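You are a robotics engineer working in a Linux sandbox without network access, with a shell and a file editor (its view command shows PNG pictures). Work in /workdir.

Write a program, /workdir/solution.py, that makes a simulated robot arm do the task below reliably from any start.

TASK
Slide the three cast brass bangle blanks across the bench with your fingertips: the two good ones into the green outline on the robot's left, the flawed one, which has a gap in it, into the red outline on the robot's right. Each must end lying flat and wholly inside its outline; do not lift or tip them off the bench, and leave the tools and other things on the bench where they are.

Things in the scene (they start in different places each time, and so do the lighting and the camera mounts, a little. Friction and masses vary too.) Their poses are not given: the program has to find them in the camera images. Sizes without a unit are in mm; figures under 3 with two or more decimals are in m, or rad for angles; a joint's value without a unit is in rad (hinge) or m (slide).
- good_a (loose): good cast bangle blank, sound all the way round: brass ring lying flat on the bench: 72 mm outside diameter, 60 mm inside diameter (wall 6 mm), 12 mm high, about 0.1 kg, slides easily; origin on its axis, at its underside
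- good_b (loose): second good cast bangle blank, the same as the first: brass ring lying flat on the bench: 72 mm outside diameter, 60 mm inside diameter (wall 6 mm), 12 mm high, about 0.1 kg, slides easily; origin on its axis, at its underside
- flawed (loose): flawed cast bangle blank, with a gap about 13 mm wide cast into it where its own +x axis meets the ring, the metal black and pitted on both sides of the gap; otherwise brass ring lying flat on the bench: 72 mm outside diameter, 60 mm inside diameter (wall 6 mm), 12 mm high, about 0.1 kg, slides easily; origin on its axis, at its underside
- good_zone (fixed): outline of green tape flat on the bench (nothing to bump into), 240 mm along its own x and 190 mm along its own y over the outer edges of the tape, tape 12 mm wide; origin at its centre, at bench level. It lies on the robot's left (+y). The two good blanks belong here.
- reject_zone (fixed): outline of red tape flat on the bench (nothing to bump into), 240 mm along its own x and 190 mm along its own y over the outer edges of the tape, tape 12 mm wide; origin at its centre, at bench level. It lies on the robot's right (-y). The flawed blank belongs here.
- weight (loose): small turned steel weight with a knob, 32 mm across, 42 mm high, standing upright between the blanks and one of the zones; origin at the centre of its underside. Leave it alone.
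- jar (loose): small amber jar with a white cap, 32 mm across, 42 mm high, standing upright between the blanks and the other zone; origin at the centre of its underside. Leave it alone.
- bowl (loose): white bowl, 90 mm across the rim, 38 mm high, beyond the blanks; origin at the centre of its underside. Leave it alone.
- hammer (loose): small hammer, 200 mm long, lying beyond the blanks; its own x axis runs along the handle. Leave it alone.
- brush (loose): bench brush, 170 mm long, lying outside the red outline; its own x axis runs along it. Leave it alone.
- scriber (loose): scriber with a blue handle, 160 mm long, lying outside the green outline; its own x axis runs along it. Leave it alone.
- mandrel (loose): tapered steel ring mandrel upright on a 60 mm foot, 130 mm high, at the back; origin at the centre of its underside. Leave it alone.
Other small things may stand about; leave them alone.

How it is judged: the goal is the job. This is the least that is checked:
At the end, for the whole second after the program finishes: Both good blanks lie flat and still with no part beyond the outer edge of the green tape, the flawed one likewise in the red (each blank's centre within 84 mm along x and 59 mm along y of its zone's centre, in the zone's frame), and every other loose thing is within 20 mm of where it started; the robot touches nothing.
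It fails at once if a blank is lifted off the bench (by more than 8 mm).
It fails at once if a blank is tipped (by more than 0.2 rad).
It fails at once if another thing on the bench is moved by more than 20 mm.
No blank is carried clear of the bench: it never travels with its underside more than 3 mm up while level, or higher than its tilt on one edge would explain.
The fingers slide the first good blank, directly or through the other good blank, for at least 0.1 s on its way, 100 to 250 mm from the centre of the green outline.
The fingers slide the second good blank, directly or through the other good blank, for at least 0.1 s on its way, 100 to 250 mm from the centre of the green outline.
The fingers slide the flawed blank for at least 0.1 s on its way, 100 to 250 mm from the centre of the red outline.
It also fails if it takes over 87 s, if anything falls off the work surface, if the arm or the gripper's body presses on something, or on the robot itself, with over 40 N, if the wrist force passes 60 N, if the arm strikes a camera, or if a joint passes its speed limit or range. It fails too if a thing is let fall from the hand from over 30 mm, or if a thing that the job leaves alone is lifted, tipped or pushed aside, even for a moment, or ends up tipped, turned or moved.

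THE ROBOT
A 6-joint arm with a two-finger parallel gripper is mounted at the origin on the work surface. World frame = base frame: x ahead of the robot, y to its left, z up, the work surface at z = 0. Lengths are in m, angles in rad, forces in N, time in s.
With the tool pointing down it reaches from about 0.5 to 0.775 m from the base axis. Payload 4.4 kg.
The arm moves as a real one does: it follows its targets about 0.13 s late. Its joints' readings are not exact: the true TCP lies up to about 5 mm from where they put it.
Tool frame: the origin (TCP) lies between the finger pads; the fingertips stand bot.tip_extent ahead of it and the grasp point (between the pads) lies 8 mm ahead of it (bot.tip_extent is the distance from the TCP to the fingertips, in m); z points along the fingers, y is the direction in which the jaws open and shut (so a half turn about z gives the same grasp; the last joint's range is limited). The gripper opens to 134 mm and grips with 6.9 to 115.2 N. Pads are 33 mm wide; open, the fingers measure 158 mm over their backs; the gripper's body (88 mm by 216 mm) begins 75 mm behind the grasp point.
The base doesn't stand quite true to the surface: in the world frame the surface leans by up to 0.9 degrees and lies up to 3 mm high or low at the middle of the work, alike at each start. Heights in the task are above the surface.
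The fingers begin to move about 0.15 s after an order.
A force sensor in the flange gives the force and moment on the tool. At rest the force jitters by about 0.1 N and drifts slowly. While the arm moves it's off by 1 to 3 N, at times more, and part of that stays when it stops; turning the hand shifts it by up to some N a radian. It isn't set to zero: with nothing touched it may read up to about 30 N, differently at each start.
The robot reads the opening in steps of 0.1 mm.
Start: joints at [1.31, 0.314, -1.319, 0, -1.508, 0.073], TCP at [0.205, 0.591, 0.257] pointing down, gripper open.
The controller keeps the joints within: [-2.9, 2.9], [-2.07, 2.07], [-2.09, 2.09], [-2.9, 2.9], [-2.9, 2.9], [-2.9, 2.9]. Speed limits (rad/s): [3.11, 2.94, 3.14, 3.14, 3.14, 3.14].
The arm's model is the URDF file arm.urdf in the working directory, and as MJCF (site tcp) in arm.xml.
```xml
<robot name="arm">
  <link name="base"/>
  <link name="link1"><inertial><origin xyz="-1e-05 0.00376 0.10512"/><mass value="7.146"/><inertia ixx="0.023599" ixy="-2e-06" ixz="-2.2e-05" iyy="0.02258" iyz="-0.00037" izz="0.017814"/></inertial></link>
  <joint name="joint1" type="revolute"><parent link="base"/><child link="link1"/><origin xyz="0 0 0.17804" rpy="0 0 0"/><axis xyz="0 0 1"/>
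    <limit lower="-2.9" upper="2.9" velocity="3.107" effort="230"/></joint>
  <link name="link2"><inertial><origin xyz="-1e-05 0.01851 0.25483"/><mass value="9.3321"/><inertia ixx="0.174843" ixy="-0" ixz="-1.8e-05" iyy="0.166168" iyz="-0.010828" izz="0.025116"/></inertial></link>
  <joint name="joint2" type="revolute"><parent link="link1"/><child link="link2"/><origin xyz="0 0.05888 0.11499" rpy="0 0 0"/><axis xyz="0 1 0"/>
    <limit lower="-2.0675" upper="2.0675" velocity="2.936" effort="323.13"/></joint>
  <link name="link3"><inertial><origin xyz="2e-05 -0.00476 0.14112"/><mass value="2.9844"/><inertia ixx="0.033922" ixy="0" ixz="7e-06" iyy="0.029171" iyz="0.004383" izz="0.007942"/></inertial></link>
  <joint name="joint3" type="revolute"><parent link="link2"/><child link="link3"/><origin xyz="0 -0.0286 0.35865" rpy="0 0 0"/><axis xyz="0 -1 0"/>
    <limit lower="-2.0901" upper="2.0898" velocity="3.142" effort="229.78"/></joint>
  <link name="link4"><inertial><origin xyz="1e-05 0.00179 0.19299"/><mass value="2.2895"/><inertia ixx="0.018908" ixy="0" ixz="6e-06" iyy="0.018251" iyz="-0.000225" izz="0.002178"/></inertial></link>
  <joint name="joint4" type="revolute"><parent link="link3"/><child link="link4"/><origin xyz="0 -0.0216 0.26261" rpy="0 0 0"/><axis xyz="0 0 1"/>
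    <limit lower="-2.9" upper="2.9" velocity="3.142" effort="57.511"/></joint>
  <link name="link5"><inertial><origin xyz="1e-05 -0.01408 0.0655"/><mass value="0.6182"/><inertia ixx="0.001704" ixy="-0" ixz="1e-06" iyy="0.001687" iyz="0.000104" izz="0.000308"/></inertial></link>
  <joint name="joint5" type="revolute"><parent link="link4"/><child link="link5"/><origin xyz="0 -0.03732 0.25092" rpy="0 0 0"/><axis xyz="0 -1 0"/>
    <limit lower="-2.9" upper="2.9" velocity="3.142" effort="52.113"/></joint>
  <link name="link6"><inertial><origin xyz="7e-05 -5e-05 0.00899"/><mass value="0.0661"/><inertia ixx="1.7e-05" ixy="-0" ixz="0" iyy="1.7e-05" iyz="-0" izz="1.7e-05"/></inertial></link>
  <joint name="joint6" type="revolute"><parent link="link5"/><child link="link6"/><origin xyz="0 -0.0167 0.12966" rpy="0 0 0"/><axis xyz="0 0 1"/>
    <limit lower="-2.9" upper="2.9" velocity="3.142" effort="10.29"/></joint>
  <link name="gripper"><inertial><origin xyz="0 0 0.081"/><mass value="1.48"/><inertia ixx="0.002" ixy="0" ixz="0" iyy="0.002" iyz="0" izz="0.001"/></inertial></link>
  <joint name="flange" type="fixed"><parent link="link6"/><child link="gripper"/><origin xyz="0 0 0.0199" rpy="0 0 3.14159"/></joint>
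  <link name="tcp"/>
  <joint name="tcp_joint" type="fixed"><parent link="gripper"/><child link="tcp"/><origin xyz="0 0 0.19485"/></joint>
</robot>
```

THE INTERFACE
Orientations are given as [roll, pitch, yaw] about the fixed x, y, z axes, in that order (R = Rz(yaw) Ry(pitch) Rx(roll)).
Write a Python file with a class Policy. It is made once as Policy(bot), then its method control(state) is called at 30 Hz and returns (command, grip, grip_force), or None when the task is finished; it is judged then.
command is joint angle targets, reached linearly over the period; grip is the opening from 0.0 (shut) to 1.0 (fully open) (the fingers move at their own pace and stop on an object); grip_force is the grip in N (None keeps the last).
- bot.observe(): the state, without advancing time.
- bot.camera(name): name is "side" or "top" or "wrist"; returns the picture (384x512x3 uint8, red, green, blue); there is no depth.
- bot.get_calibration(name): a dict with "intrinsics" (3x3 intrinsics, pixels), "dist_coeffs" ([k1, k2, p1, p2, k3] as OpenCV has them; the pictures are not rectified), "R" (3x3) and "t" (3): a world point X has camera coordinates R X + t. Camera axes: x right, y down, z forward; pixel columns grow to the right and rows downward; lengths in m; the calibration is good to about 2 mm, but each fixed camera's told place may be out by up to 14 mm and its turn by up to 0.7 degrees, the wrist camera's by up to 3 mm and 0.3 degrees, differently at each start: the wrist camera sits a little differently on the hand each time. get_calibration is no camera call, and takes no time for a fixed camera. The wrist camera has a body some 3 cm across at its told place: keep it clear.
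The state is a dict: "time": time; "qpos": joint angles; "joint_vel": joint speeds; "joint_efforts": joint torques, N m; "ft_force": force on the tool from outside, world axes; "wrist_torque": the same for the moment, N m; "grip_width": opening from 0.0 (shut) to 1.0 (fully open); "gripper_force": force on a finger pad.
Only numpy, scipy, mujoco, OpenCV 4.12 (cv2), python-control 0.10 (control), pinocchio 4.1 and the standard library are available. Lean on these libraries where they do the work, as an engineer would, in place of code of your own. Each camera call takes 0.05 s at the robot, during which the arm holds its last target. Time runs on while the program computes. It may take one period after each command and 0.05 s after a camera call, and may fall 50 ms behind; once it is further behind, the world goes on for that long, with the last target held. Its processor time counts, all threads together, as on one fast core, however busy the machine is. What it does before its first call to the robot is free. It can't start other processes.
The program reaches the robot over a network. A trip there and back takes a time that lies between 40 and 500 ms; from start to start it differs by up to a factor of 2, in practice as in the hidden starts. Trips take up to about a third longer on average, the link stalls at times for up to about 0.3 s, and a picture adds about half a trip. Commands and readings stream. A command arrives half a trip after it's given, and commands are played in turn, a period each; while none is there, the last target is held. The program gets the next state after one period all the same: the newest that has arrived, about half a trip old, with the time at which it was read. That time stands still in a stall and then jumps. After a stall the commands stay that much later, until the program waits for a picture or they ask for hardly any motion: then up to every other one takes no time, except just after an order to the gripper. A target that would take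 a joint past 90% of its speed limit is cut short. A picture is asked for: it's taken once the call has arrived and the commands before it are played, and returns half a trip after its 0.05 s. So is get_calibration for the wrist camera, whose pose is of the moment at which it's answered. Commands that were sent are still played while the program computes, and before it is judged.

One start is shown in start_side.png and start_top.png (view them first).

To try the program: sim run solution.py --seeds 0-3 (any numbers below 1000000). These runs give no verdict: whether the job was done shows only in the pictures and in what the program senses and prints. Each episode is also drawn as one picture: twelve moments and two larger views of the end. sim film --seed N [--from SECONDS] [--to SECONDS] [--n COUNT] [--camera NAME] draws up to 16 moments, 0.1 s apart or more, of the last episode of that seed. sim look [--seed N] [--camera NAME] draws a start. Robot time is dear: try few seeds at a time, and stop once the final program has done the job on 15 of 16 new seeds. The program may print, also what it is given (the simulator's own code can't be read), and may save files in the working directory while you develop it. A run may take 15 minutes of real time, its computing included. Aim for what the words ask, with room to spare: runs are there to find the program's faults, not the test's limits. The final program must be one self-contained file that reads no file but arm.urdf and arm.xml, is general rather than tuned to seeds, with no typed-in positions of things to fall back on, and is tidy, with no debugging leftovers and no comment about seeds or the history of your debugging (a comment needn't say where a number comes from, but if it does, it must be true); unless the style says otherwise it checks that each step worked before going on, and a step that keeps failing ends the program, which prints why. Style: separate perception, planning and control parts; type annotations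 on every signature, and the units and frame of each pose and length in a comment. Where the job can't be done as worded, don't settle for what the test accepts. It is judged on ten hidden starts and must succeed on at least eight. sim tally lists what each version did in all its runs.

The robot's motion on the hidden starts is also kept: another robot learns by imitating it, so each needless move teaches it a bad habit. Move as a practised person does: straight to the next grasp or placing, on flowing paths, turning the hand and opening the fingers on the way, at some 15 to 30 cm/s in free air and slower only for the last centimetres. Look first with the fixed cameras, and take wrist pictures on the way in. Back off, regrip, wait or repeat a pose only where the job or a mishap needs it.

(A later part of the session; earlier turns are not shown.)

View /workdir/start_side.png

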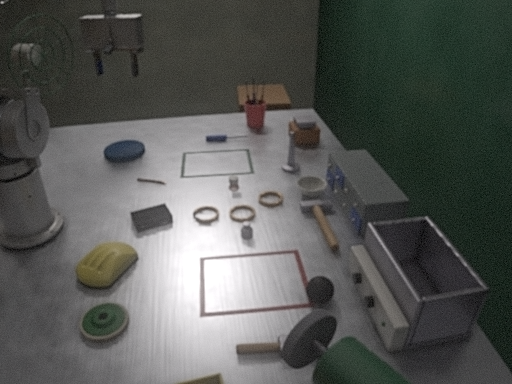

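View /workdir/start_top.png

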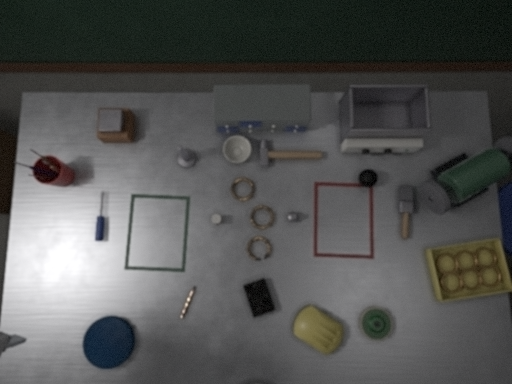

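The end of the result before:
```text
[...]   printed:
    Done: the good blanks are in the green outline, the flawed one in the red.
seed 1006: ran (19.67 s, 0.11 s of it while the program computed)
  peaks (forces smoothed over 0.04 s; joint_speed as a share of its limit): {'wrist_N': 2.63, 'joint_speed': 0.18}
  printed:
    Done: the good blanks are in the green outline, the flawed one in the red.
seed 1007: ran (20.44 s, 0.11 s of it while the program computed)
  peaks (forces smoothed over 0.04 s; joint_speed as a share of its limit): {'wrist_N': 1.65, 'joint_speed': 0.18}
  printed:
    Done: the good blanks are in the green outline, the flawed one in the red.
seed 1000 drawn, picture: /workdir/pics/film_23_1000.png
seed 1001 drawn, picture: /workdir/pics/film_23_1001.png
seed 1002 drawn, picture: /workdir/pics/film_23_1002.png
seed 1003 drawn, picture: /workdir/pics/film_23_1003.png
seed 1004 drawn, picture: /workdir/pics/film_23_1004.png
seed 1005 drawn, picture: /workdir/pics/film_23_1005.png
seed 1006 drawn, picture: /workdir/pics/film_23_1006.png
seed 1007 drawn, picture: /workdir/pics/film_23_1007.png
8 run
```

```bash
cd /workdir; cat > dev/ends.py <<'E'
import sys,glob,cv2,numpy as np,subprocess,os
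out=[]
for s in range(int(sys.argv[1]),int(sys.argv[2])+1):
    f=cv2.imread(sorted(glob.glob(f'pics/film_*_{s}.png'),key=os.path.getmtime)[-1])
    p=subprocess.run(['sim','look','--seed',str(s),'--camera','top'],capture_output=True,text=True).stdout.split()[1]
    a=cv2.imread(p);w=f[675:,:600];b=cv2.resize(f[675:,600:],(512,384),interpolation=cv2.INTER_AREA)
    c=lambda x:cv2.resize(x[115:305,80:440],(625,330),interpolation=cv2.INTER_CUBIC)
    g=lambda x:np.clip(x*(128/np.median(x)),0,255).astype(np.uint8)
    a,b=g(c(a)),g(c(b));d=np.stack([b.mean(-1),b.mean(-1),a.mean(-1)],-1).astype(np.uint8)
    r=np.hstack([w[:330],b,d]);cv2.putText(r,str(s),(5,40),0,.8,(0,255,255),2);out.append(r)
cv2.imwrite('m.png',np.vstack(out[:4]));cv2.imwrite('m2.png',np.vstack(out[4:]))
E
python dev/ends.py 1000 1007; sim film --seed 1003 --from 4.9 --to 8.7 --n 16 --camera wrist
```

View /workdir/m.png

View /workdir/m2.png

```text
picture: /workdir/pics/part_0_1003.png
```

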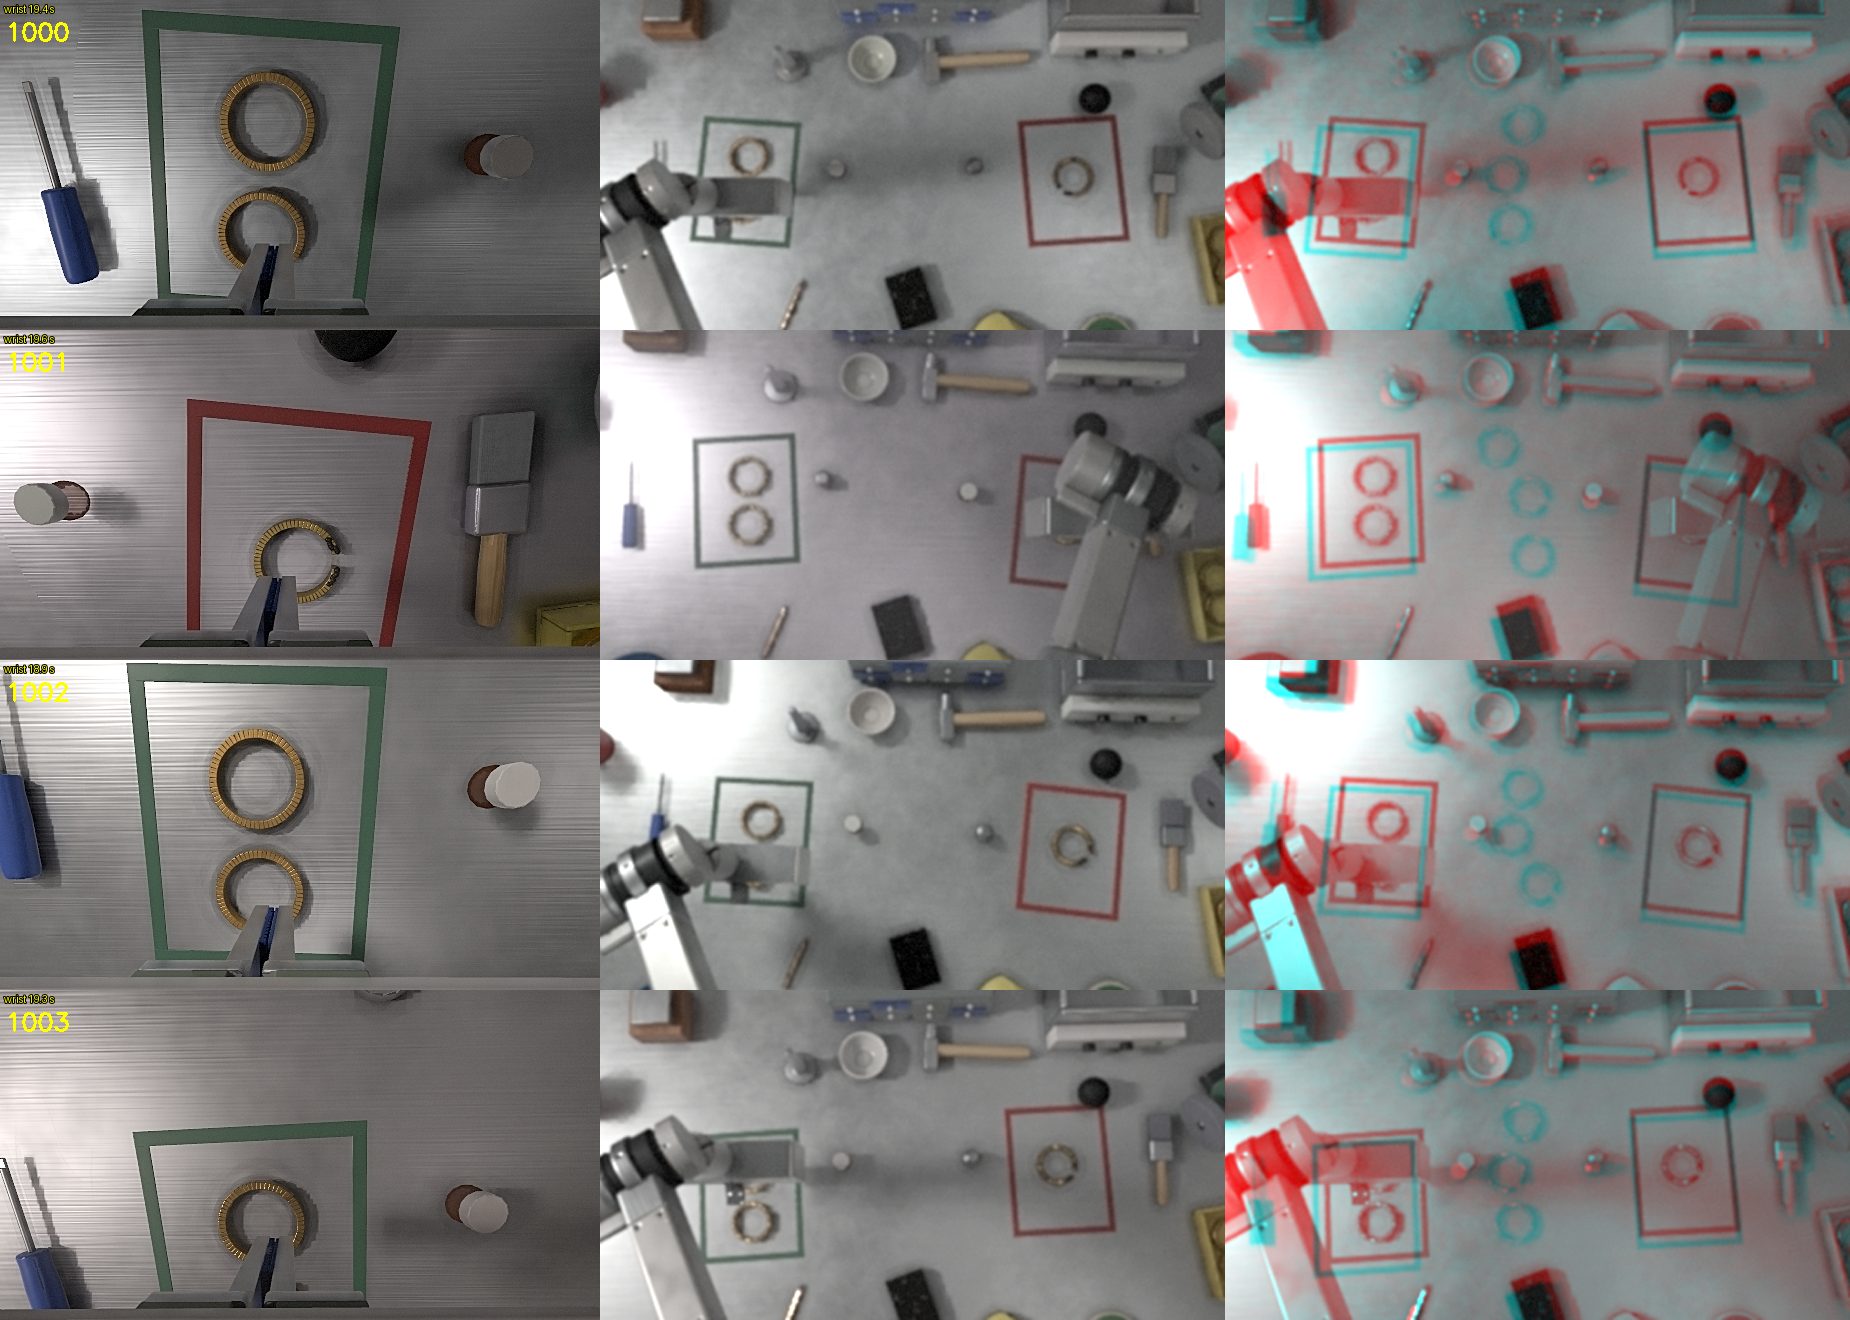

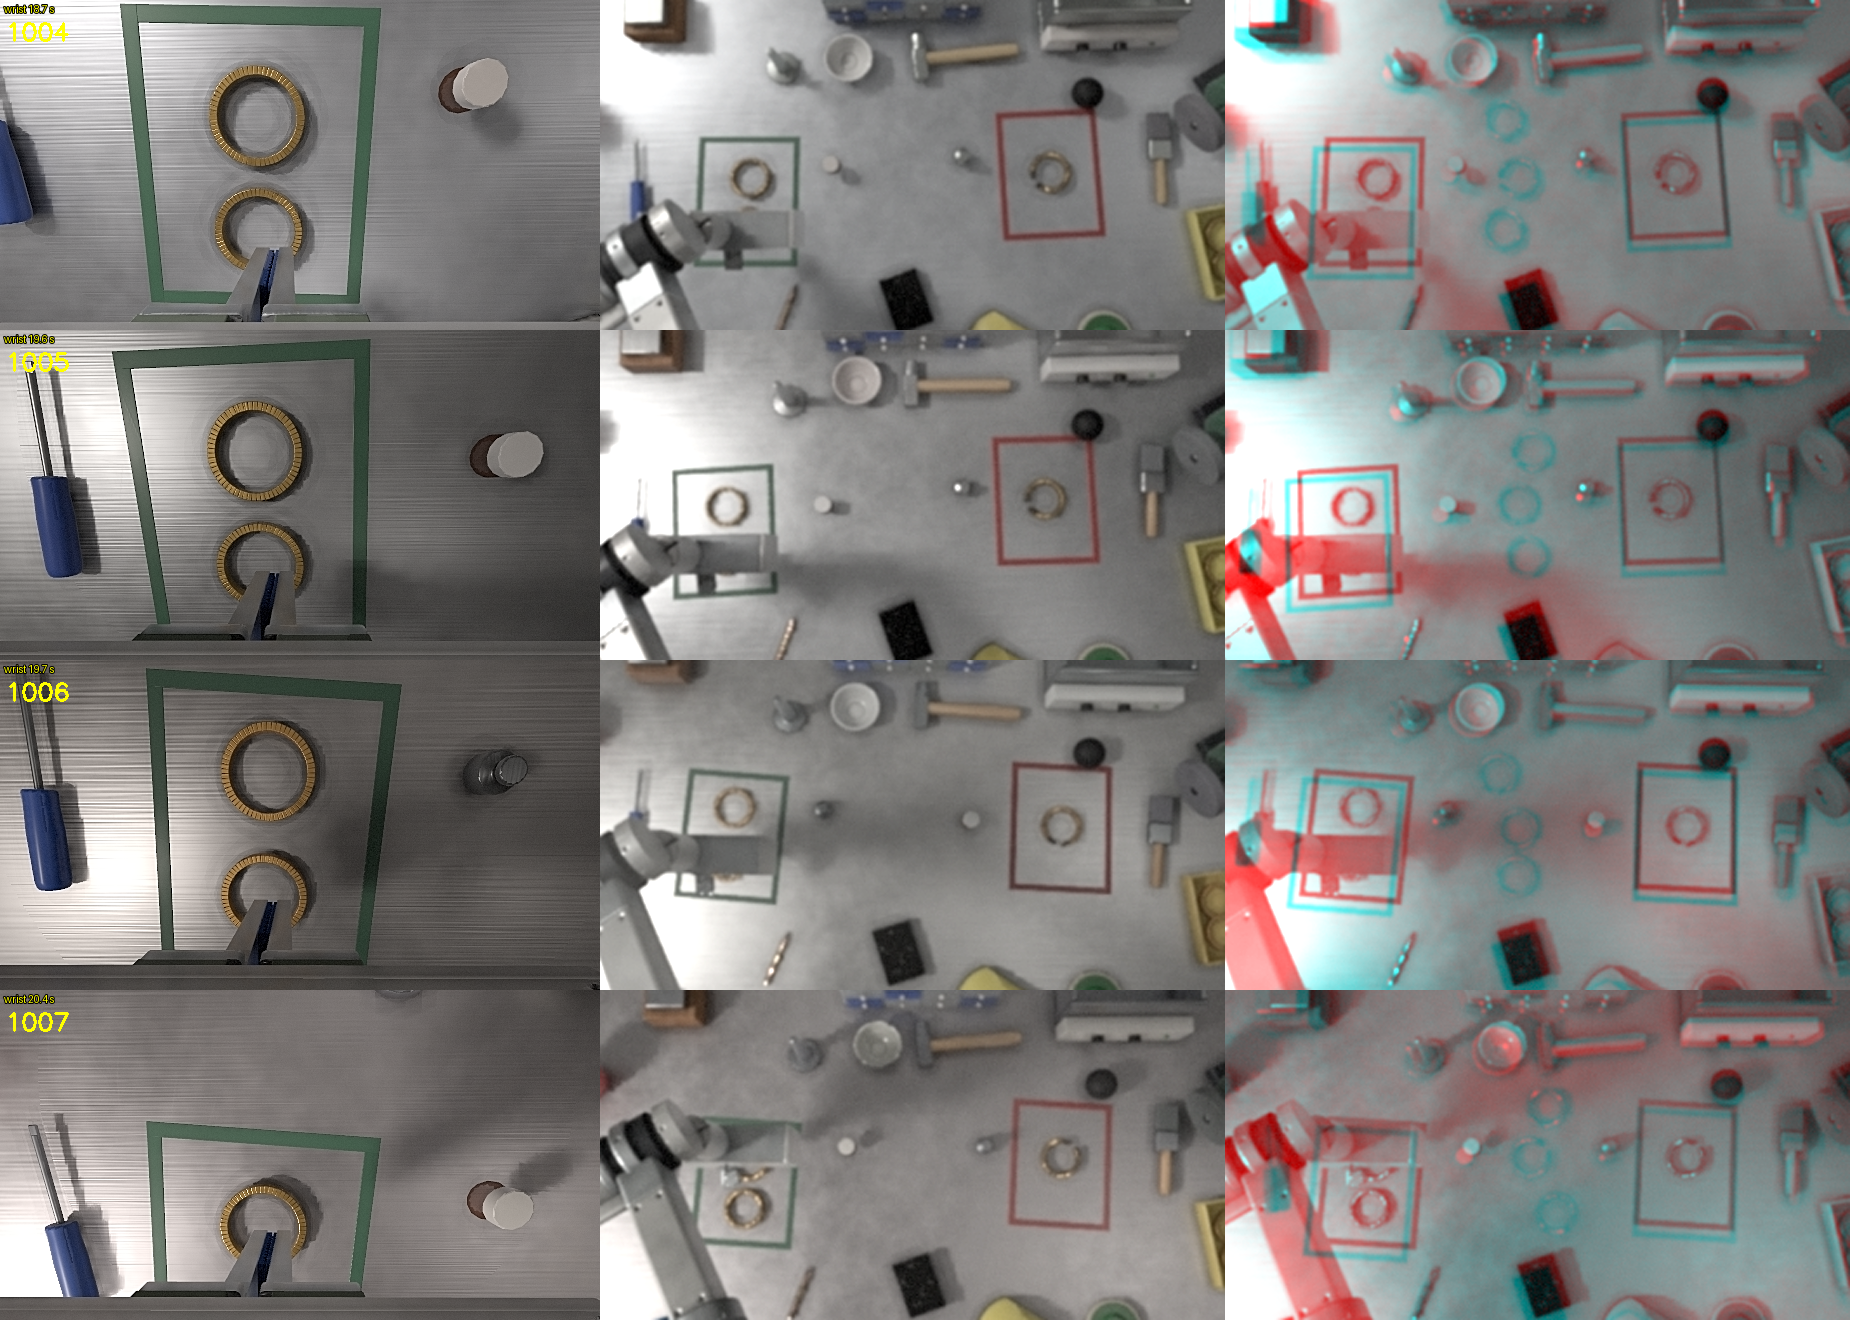

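View /workdir/pics/part_0_1003.png

```bash
cd /workdir; sim run solution.py --seeds 1008-1015 | grep -v drawn
cat > dev/ends.py <<'E'
import sys,glob,cv2,numpy as np,subprocess,os
out=[];ov=[]
def hp(x):
    x=np.log(x.mean(-1).astype(np.float32)+12);return np.clip(cv2.GaussianBlur(x,(0,0),.8)-cv2.GaussianBlur(x,(0,0),6),-.15,.15)
for s in range(1000,1016):
    f=cv2.imread(sorted(glob.glob(f'pics/film_*_{s}.png'),key=os.path.getmtime)[-1])
    p=subprocess.run(['sim','look','--seed',str(s),'--camera','top'],capture_output=True,text=True).stdout.split()[1]
    a=cv2.imread(p);w=f[675:,:600];b=cv2.resize(f[675:,600:],(512,384),interpolation=cv2.INTER_AREA)
    H=np.eye(3,dtype=np.float32)
    for sg in (15,7,1): _,H=cv2.findTransformECC(hp(a),hp(b),H,cv2.MOTION_HOMOGRAPHY,(3,100,1e-6),None,sg)
    b=cv2.warpPerspective(b,H,(512,384),flags=cv2.INTER_CUBIC|cv2.WARP_INVERSE_MAP)
    c=lambda x:cv2.resize(x[115:305,80:440],(625,330),interpolation=cv2.INTER_CUBIC)
    A,B=hp(a),hp(b);d=np.clip(128+700*np.stack([B,B,A],-1),0,255).astype(np.uint8)
    d=cv2.resize(d[120:290,150:420],(470,296),interpolation=cv2.INTER_CUBIC);cv2.putText(d,str(s),(5,20),0,.7,(0,255,255),2);ov.append(d)
    if s>=1008:
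        g=c(b);r=np.hstack([w[:330,100:480],np.clip(g*(128/np.median(g)),0,255).astype(np.uint8)[:,40:600]]);cv2.putText(r,str(s),(5,40),0,.8,(0,255,255),2);out.append(r)
cv2.imwrite('m.png',np.vstack([np.hstack(out[i:i+2]) for i in range(0,8,2)]));cv2.imwrite('m2.png',np.vstack([np.hstack(ov[i:i+4]) for i in range(0,16,4)]))
E
python dev/ends.py
```

View /workdir/m.png

View /workdir/m2.png

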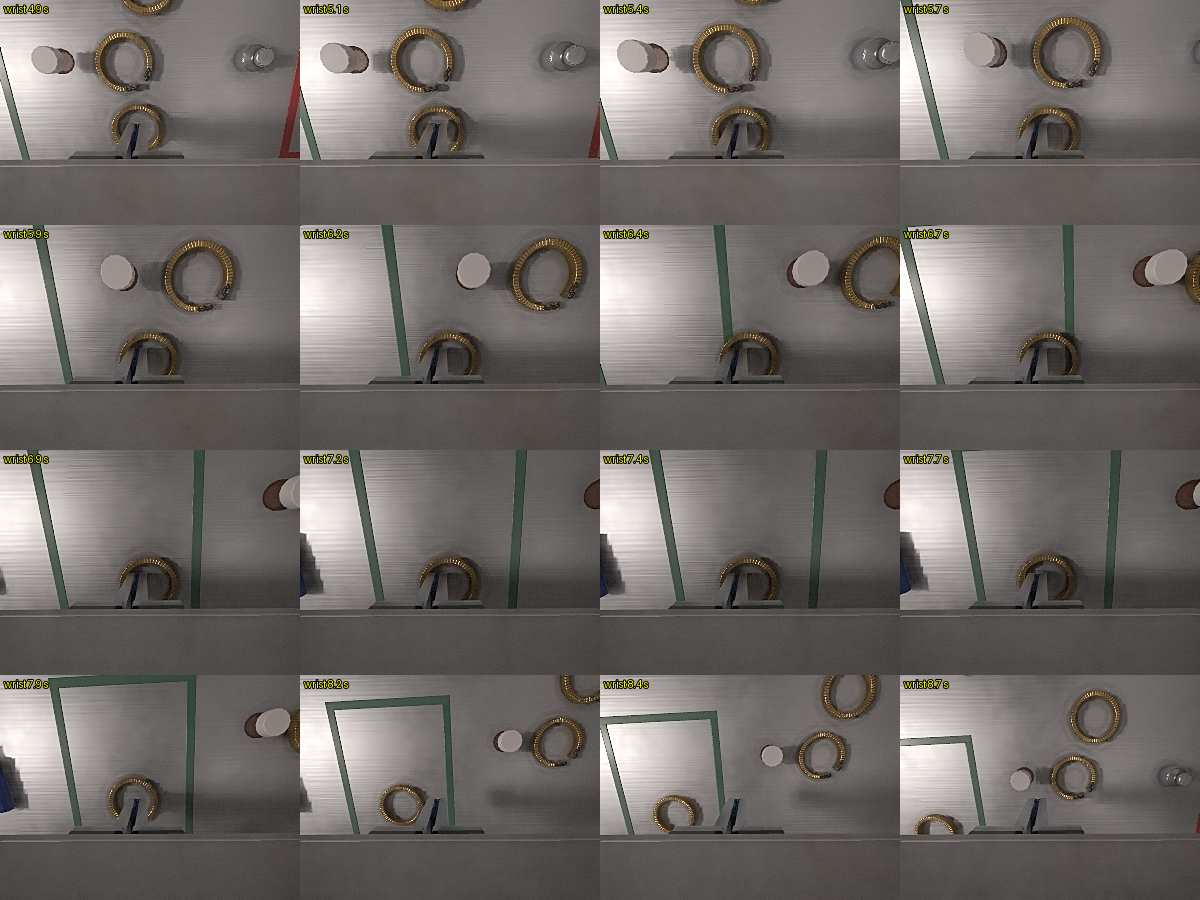

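```text
seed 1008: ran (20.22 s, 0.16 s of it while the program computed)
  peaks (forces smoothed over 0.04 s; joint_speed as a share of its limit): {'wrist_N': 1.88, 'joint_speed': 0.17}
  printed:
    Done: the good blanks are in the green outline, the flawed one in the red.
seed 1009: ran (19.37 s, 0.13 s of it while the program computed)
  peaks (forces smoothed over 0.04 s; joint_speed as a share of its limit): {'wrist_N': 1.54, 'joint_speed': 0.18}
  printed:
    Done: the good blanks are in the green outline, the flawed one in the red.
seed 1010: ran (19.58 s, 0.14 s of it while the program computed)
  peaks (forces smoothed over 0.04 s; joint_speed as a share of its limit): {'wrist_N': 1.57, 'joint_speed': 0.18}
  printed:
    Done: the good blanks are in the green outline, the flawed one in the red.
seed 1011: ran (19.64 s, 0.12 s of it while the program computed)
  peaks (forces smoothed over 0.04 s; joint_speed as a share of its limit): {'wrist_N': 2.0, 'joint_speed': 0.21}
  printed:
    Done: the good blanks are in the green outline, the flawed one in the red.
seed 1012: ran (19.67 s, 0.13 s of it while the program computed)
  peaks (forces smoothed over 0.04 s; joint_speed as a share of its limit): {'wrist_N': 1.66, 'joint_speed': 0.17}
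  printed:
    Done: the good blanks are in the green outline, the flawed one in the red.
seed 1013: ran (18.92 s, 0.15 s of it while the program computed)
  peaks (forces smoothed over 0.04 s; joint_speed as a share of its limit): {'wrist_N': 2.25, 'joint_speed': 0.18}
  printed:
    Done: the good blanks are in the green outline, the flawed one in the red.
seed 1014: ran (19.24 s, 0.14 s of it while the program computed)
  peaks (forces smoothed over 0.04 s; joint_speed as a share of its limit): {'wrist_N': 2.27, 'joint_speed': 0.18}
  printed:
    Done: the good blanks are in the green outline, the flawed one in the red.
seed 1015: ran (20.17 s, 0.12 s of it while the program computed)
  peaks (forces smoothed over 0.04 s; joint_speed as a share of its limit): {'wrist_N': 2.57, 'joint_speed': 0.18}
  printed:
    Done: the good blanks are in the green outline, the flawed one in the red.
8 run
```

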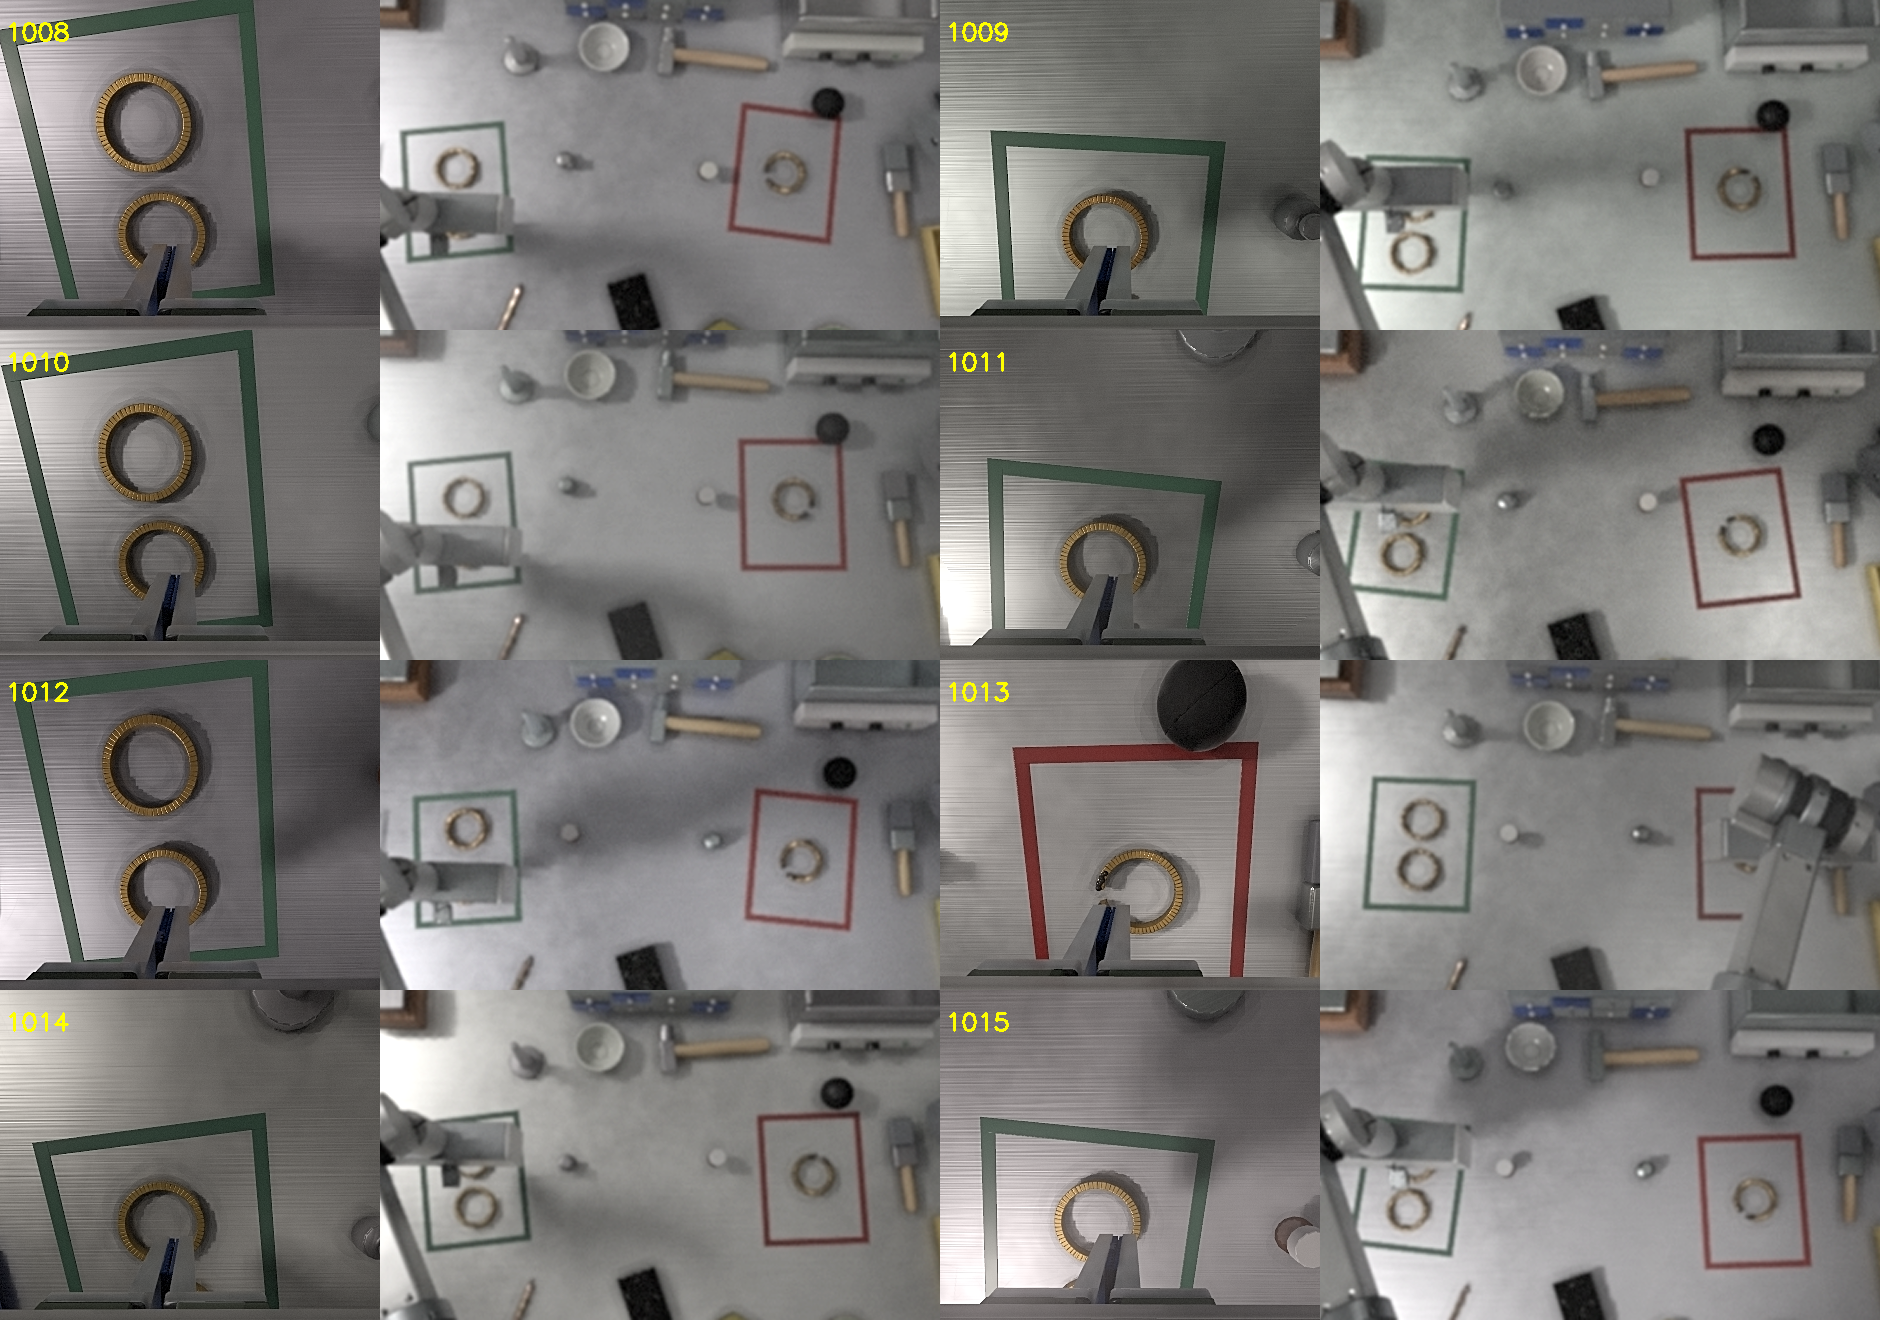

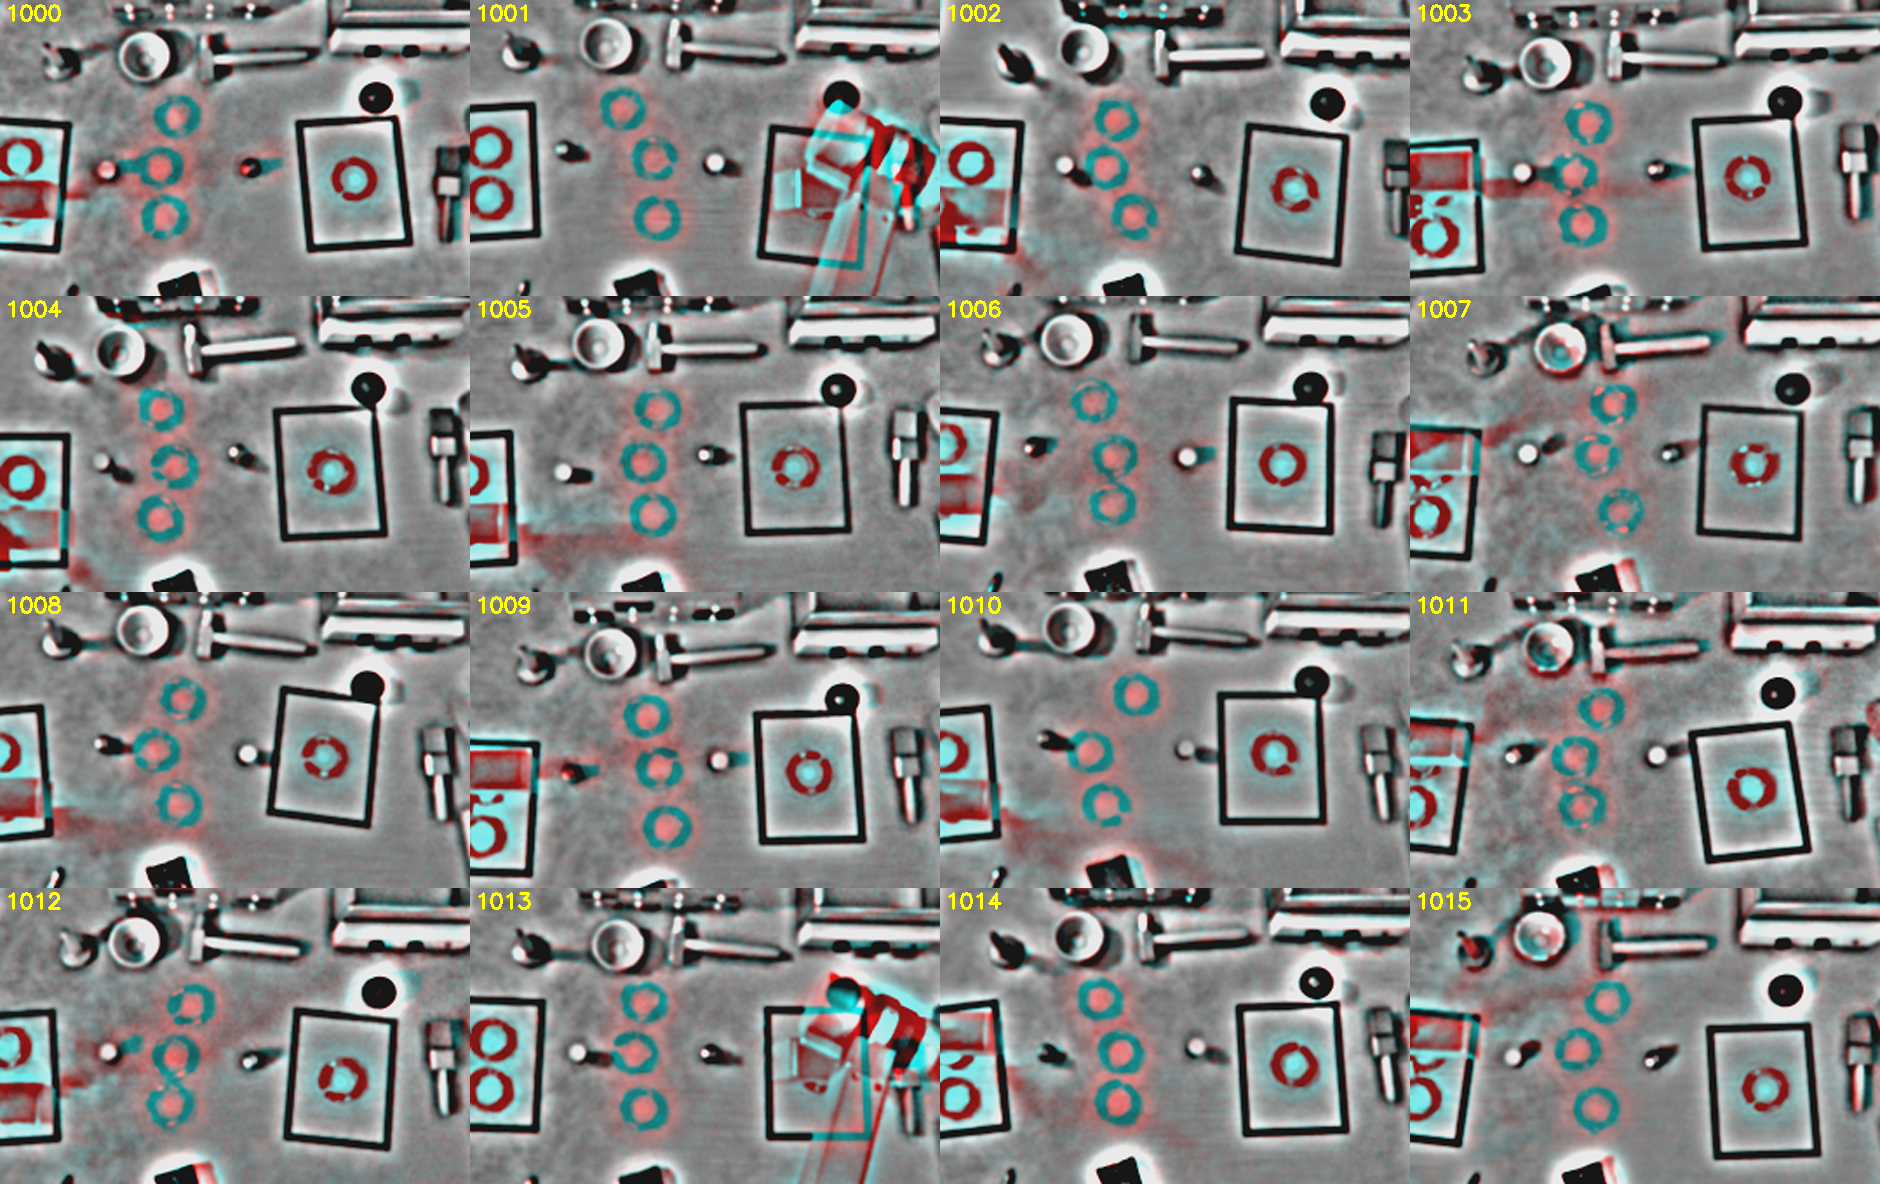

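```bash
cd /workdir; sim tally; grep -niE "seed|pickle|debug|open\(|lambda" solution.py; rm -f m.png m2.png
```

```text
version 1, dev/probe0.py: 2 runs, on seeds 1-2; peak wrist force 0 N, highest fall 0 mm, largest shift of a thing to be left alone 0 mm
version 2, dev/probe1.py: 1 runs, on seeds 1; peak wrist force 17 N, highest fall 0 mm, largest shift of a thing to be left alone 0 mm
version 3, dev/probe2.py: 3 runs, on seeds 2-4; peak wrist force 36 N, highest fall 0 mm, largest shift of a thing to be left alone 0 mm
version 4, dev/w.py: 2 runs, on seeds 16-17; peak wrist force 2 N, highest fall 0 mm, largest shift of a thing to be left alone 0 mm
version 5, dev/w.py: 6 runs, on seeds 21,24,27,32,35,41; peak wrist force 2 N, highest fall 0 mm, largest shift of a thing to be left alone 0 mm
version 6, dev/w2.py: 1 runs, on seeds 71; peak wrist force 2 N, highest fall 0 mm, largest shift of a thing to be left alone 0 mm
version 7, solution.py as it stands: 16 runs, on seeds 1000-1015; peak wrist force 3 N, highest fall 0 mm, largest shift of a thing to be left alone 0 mm
```

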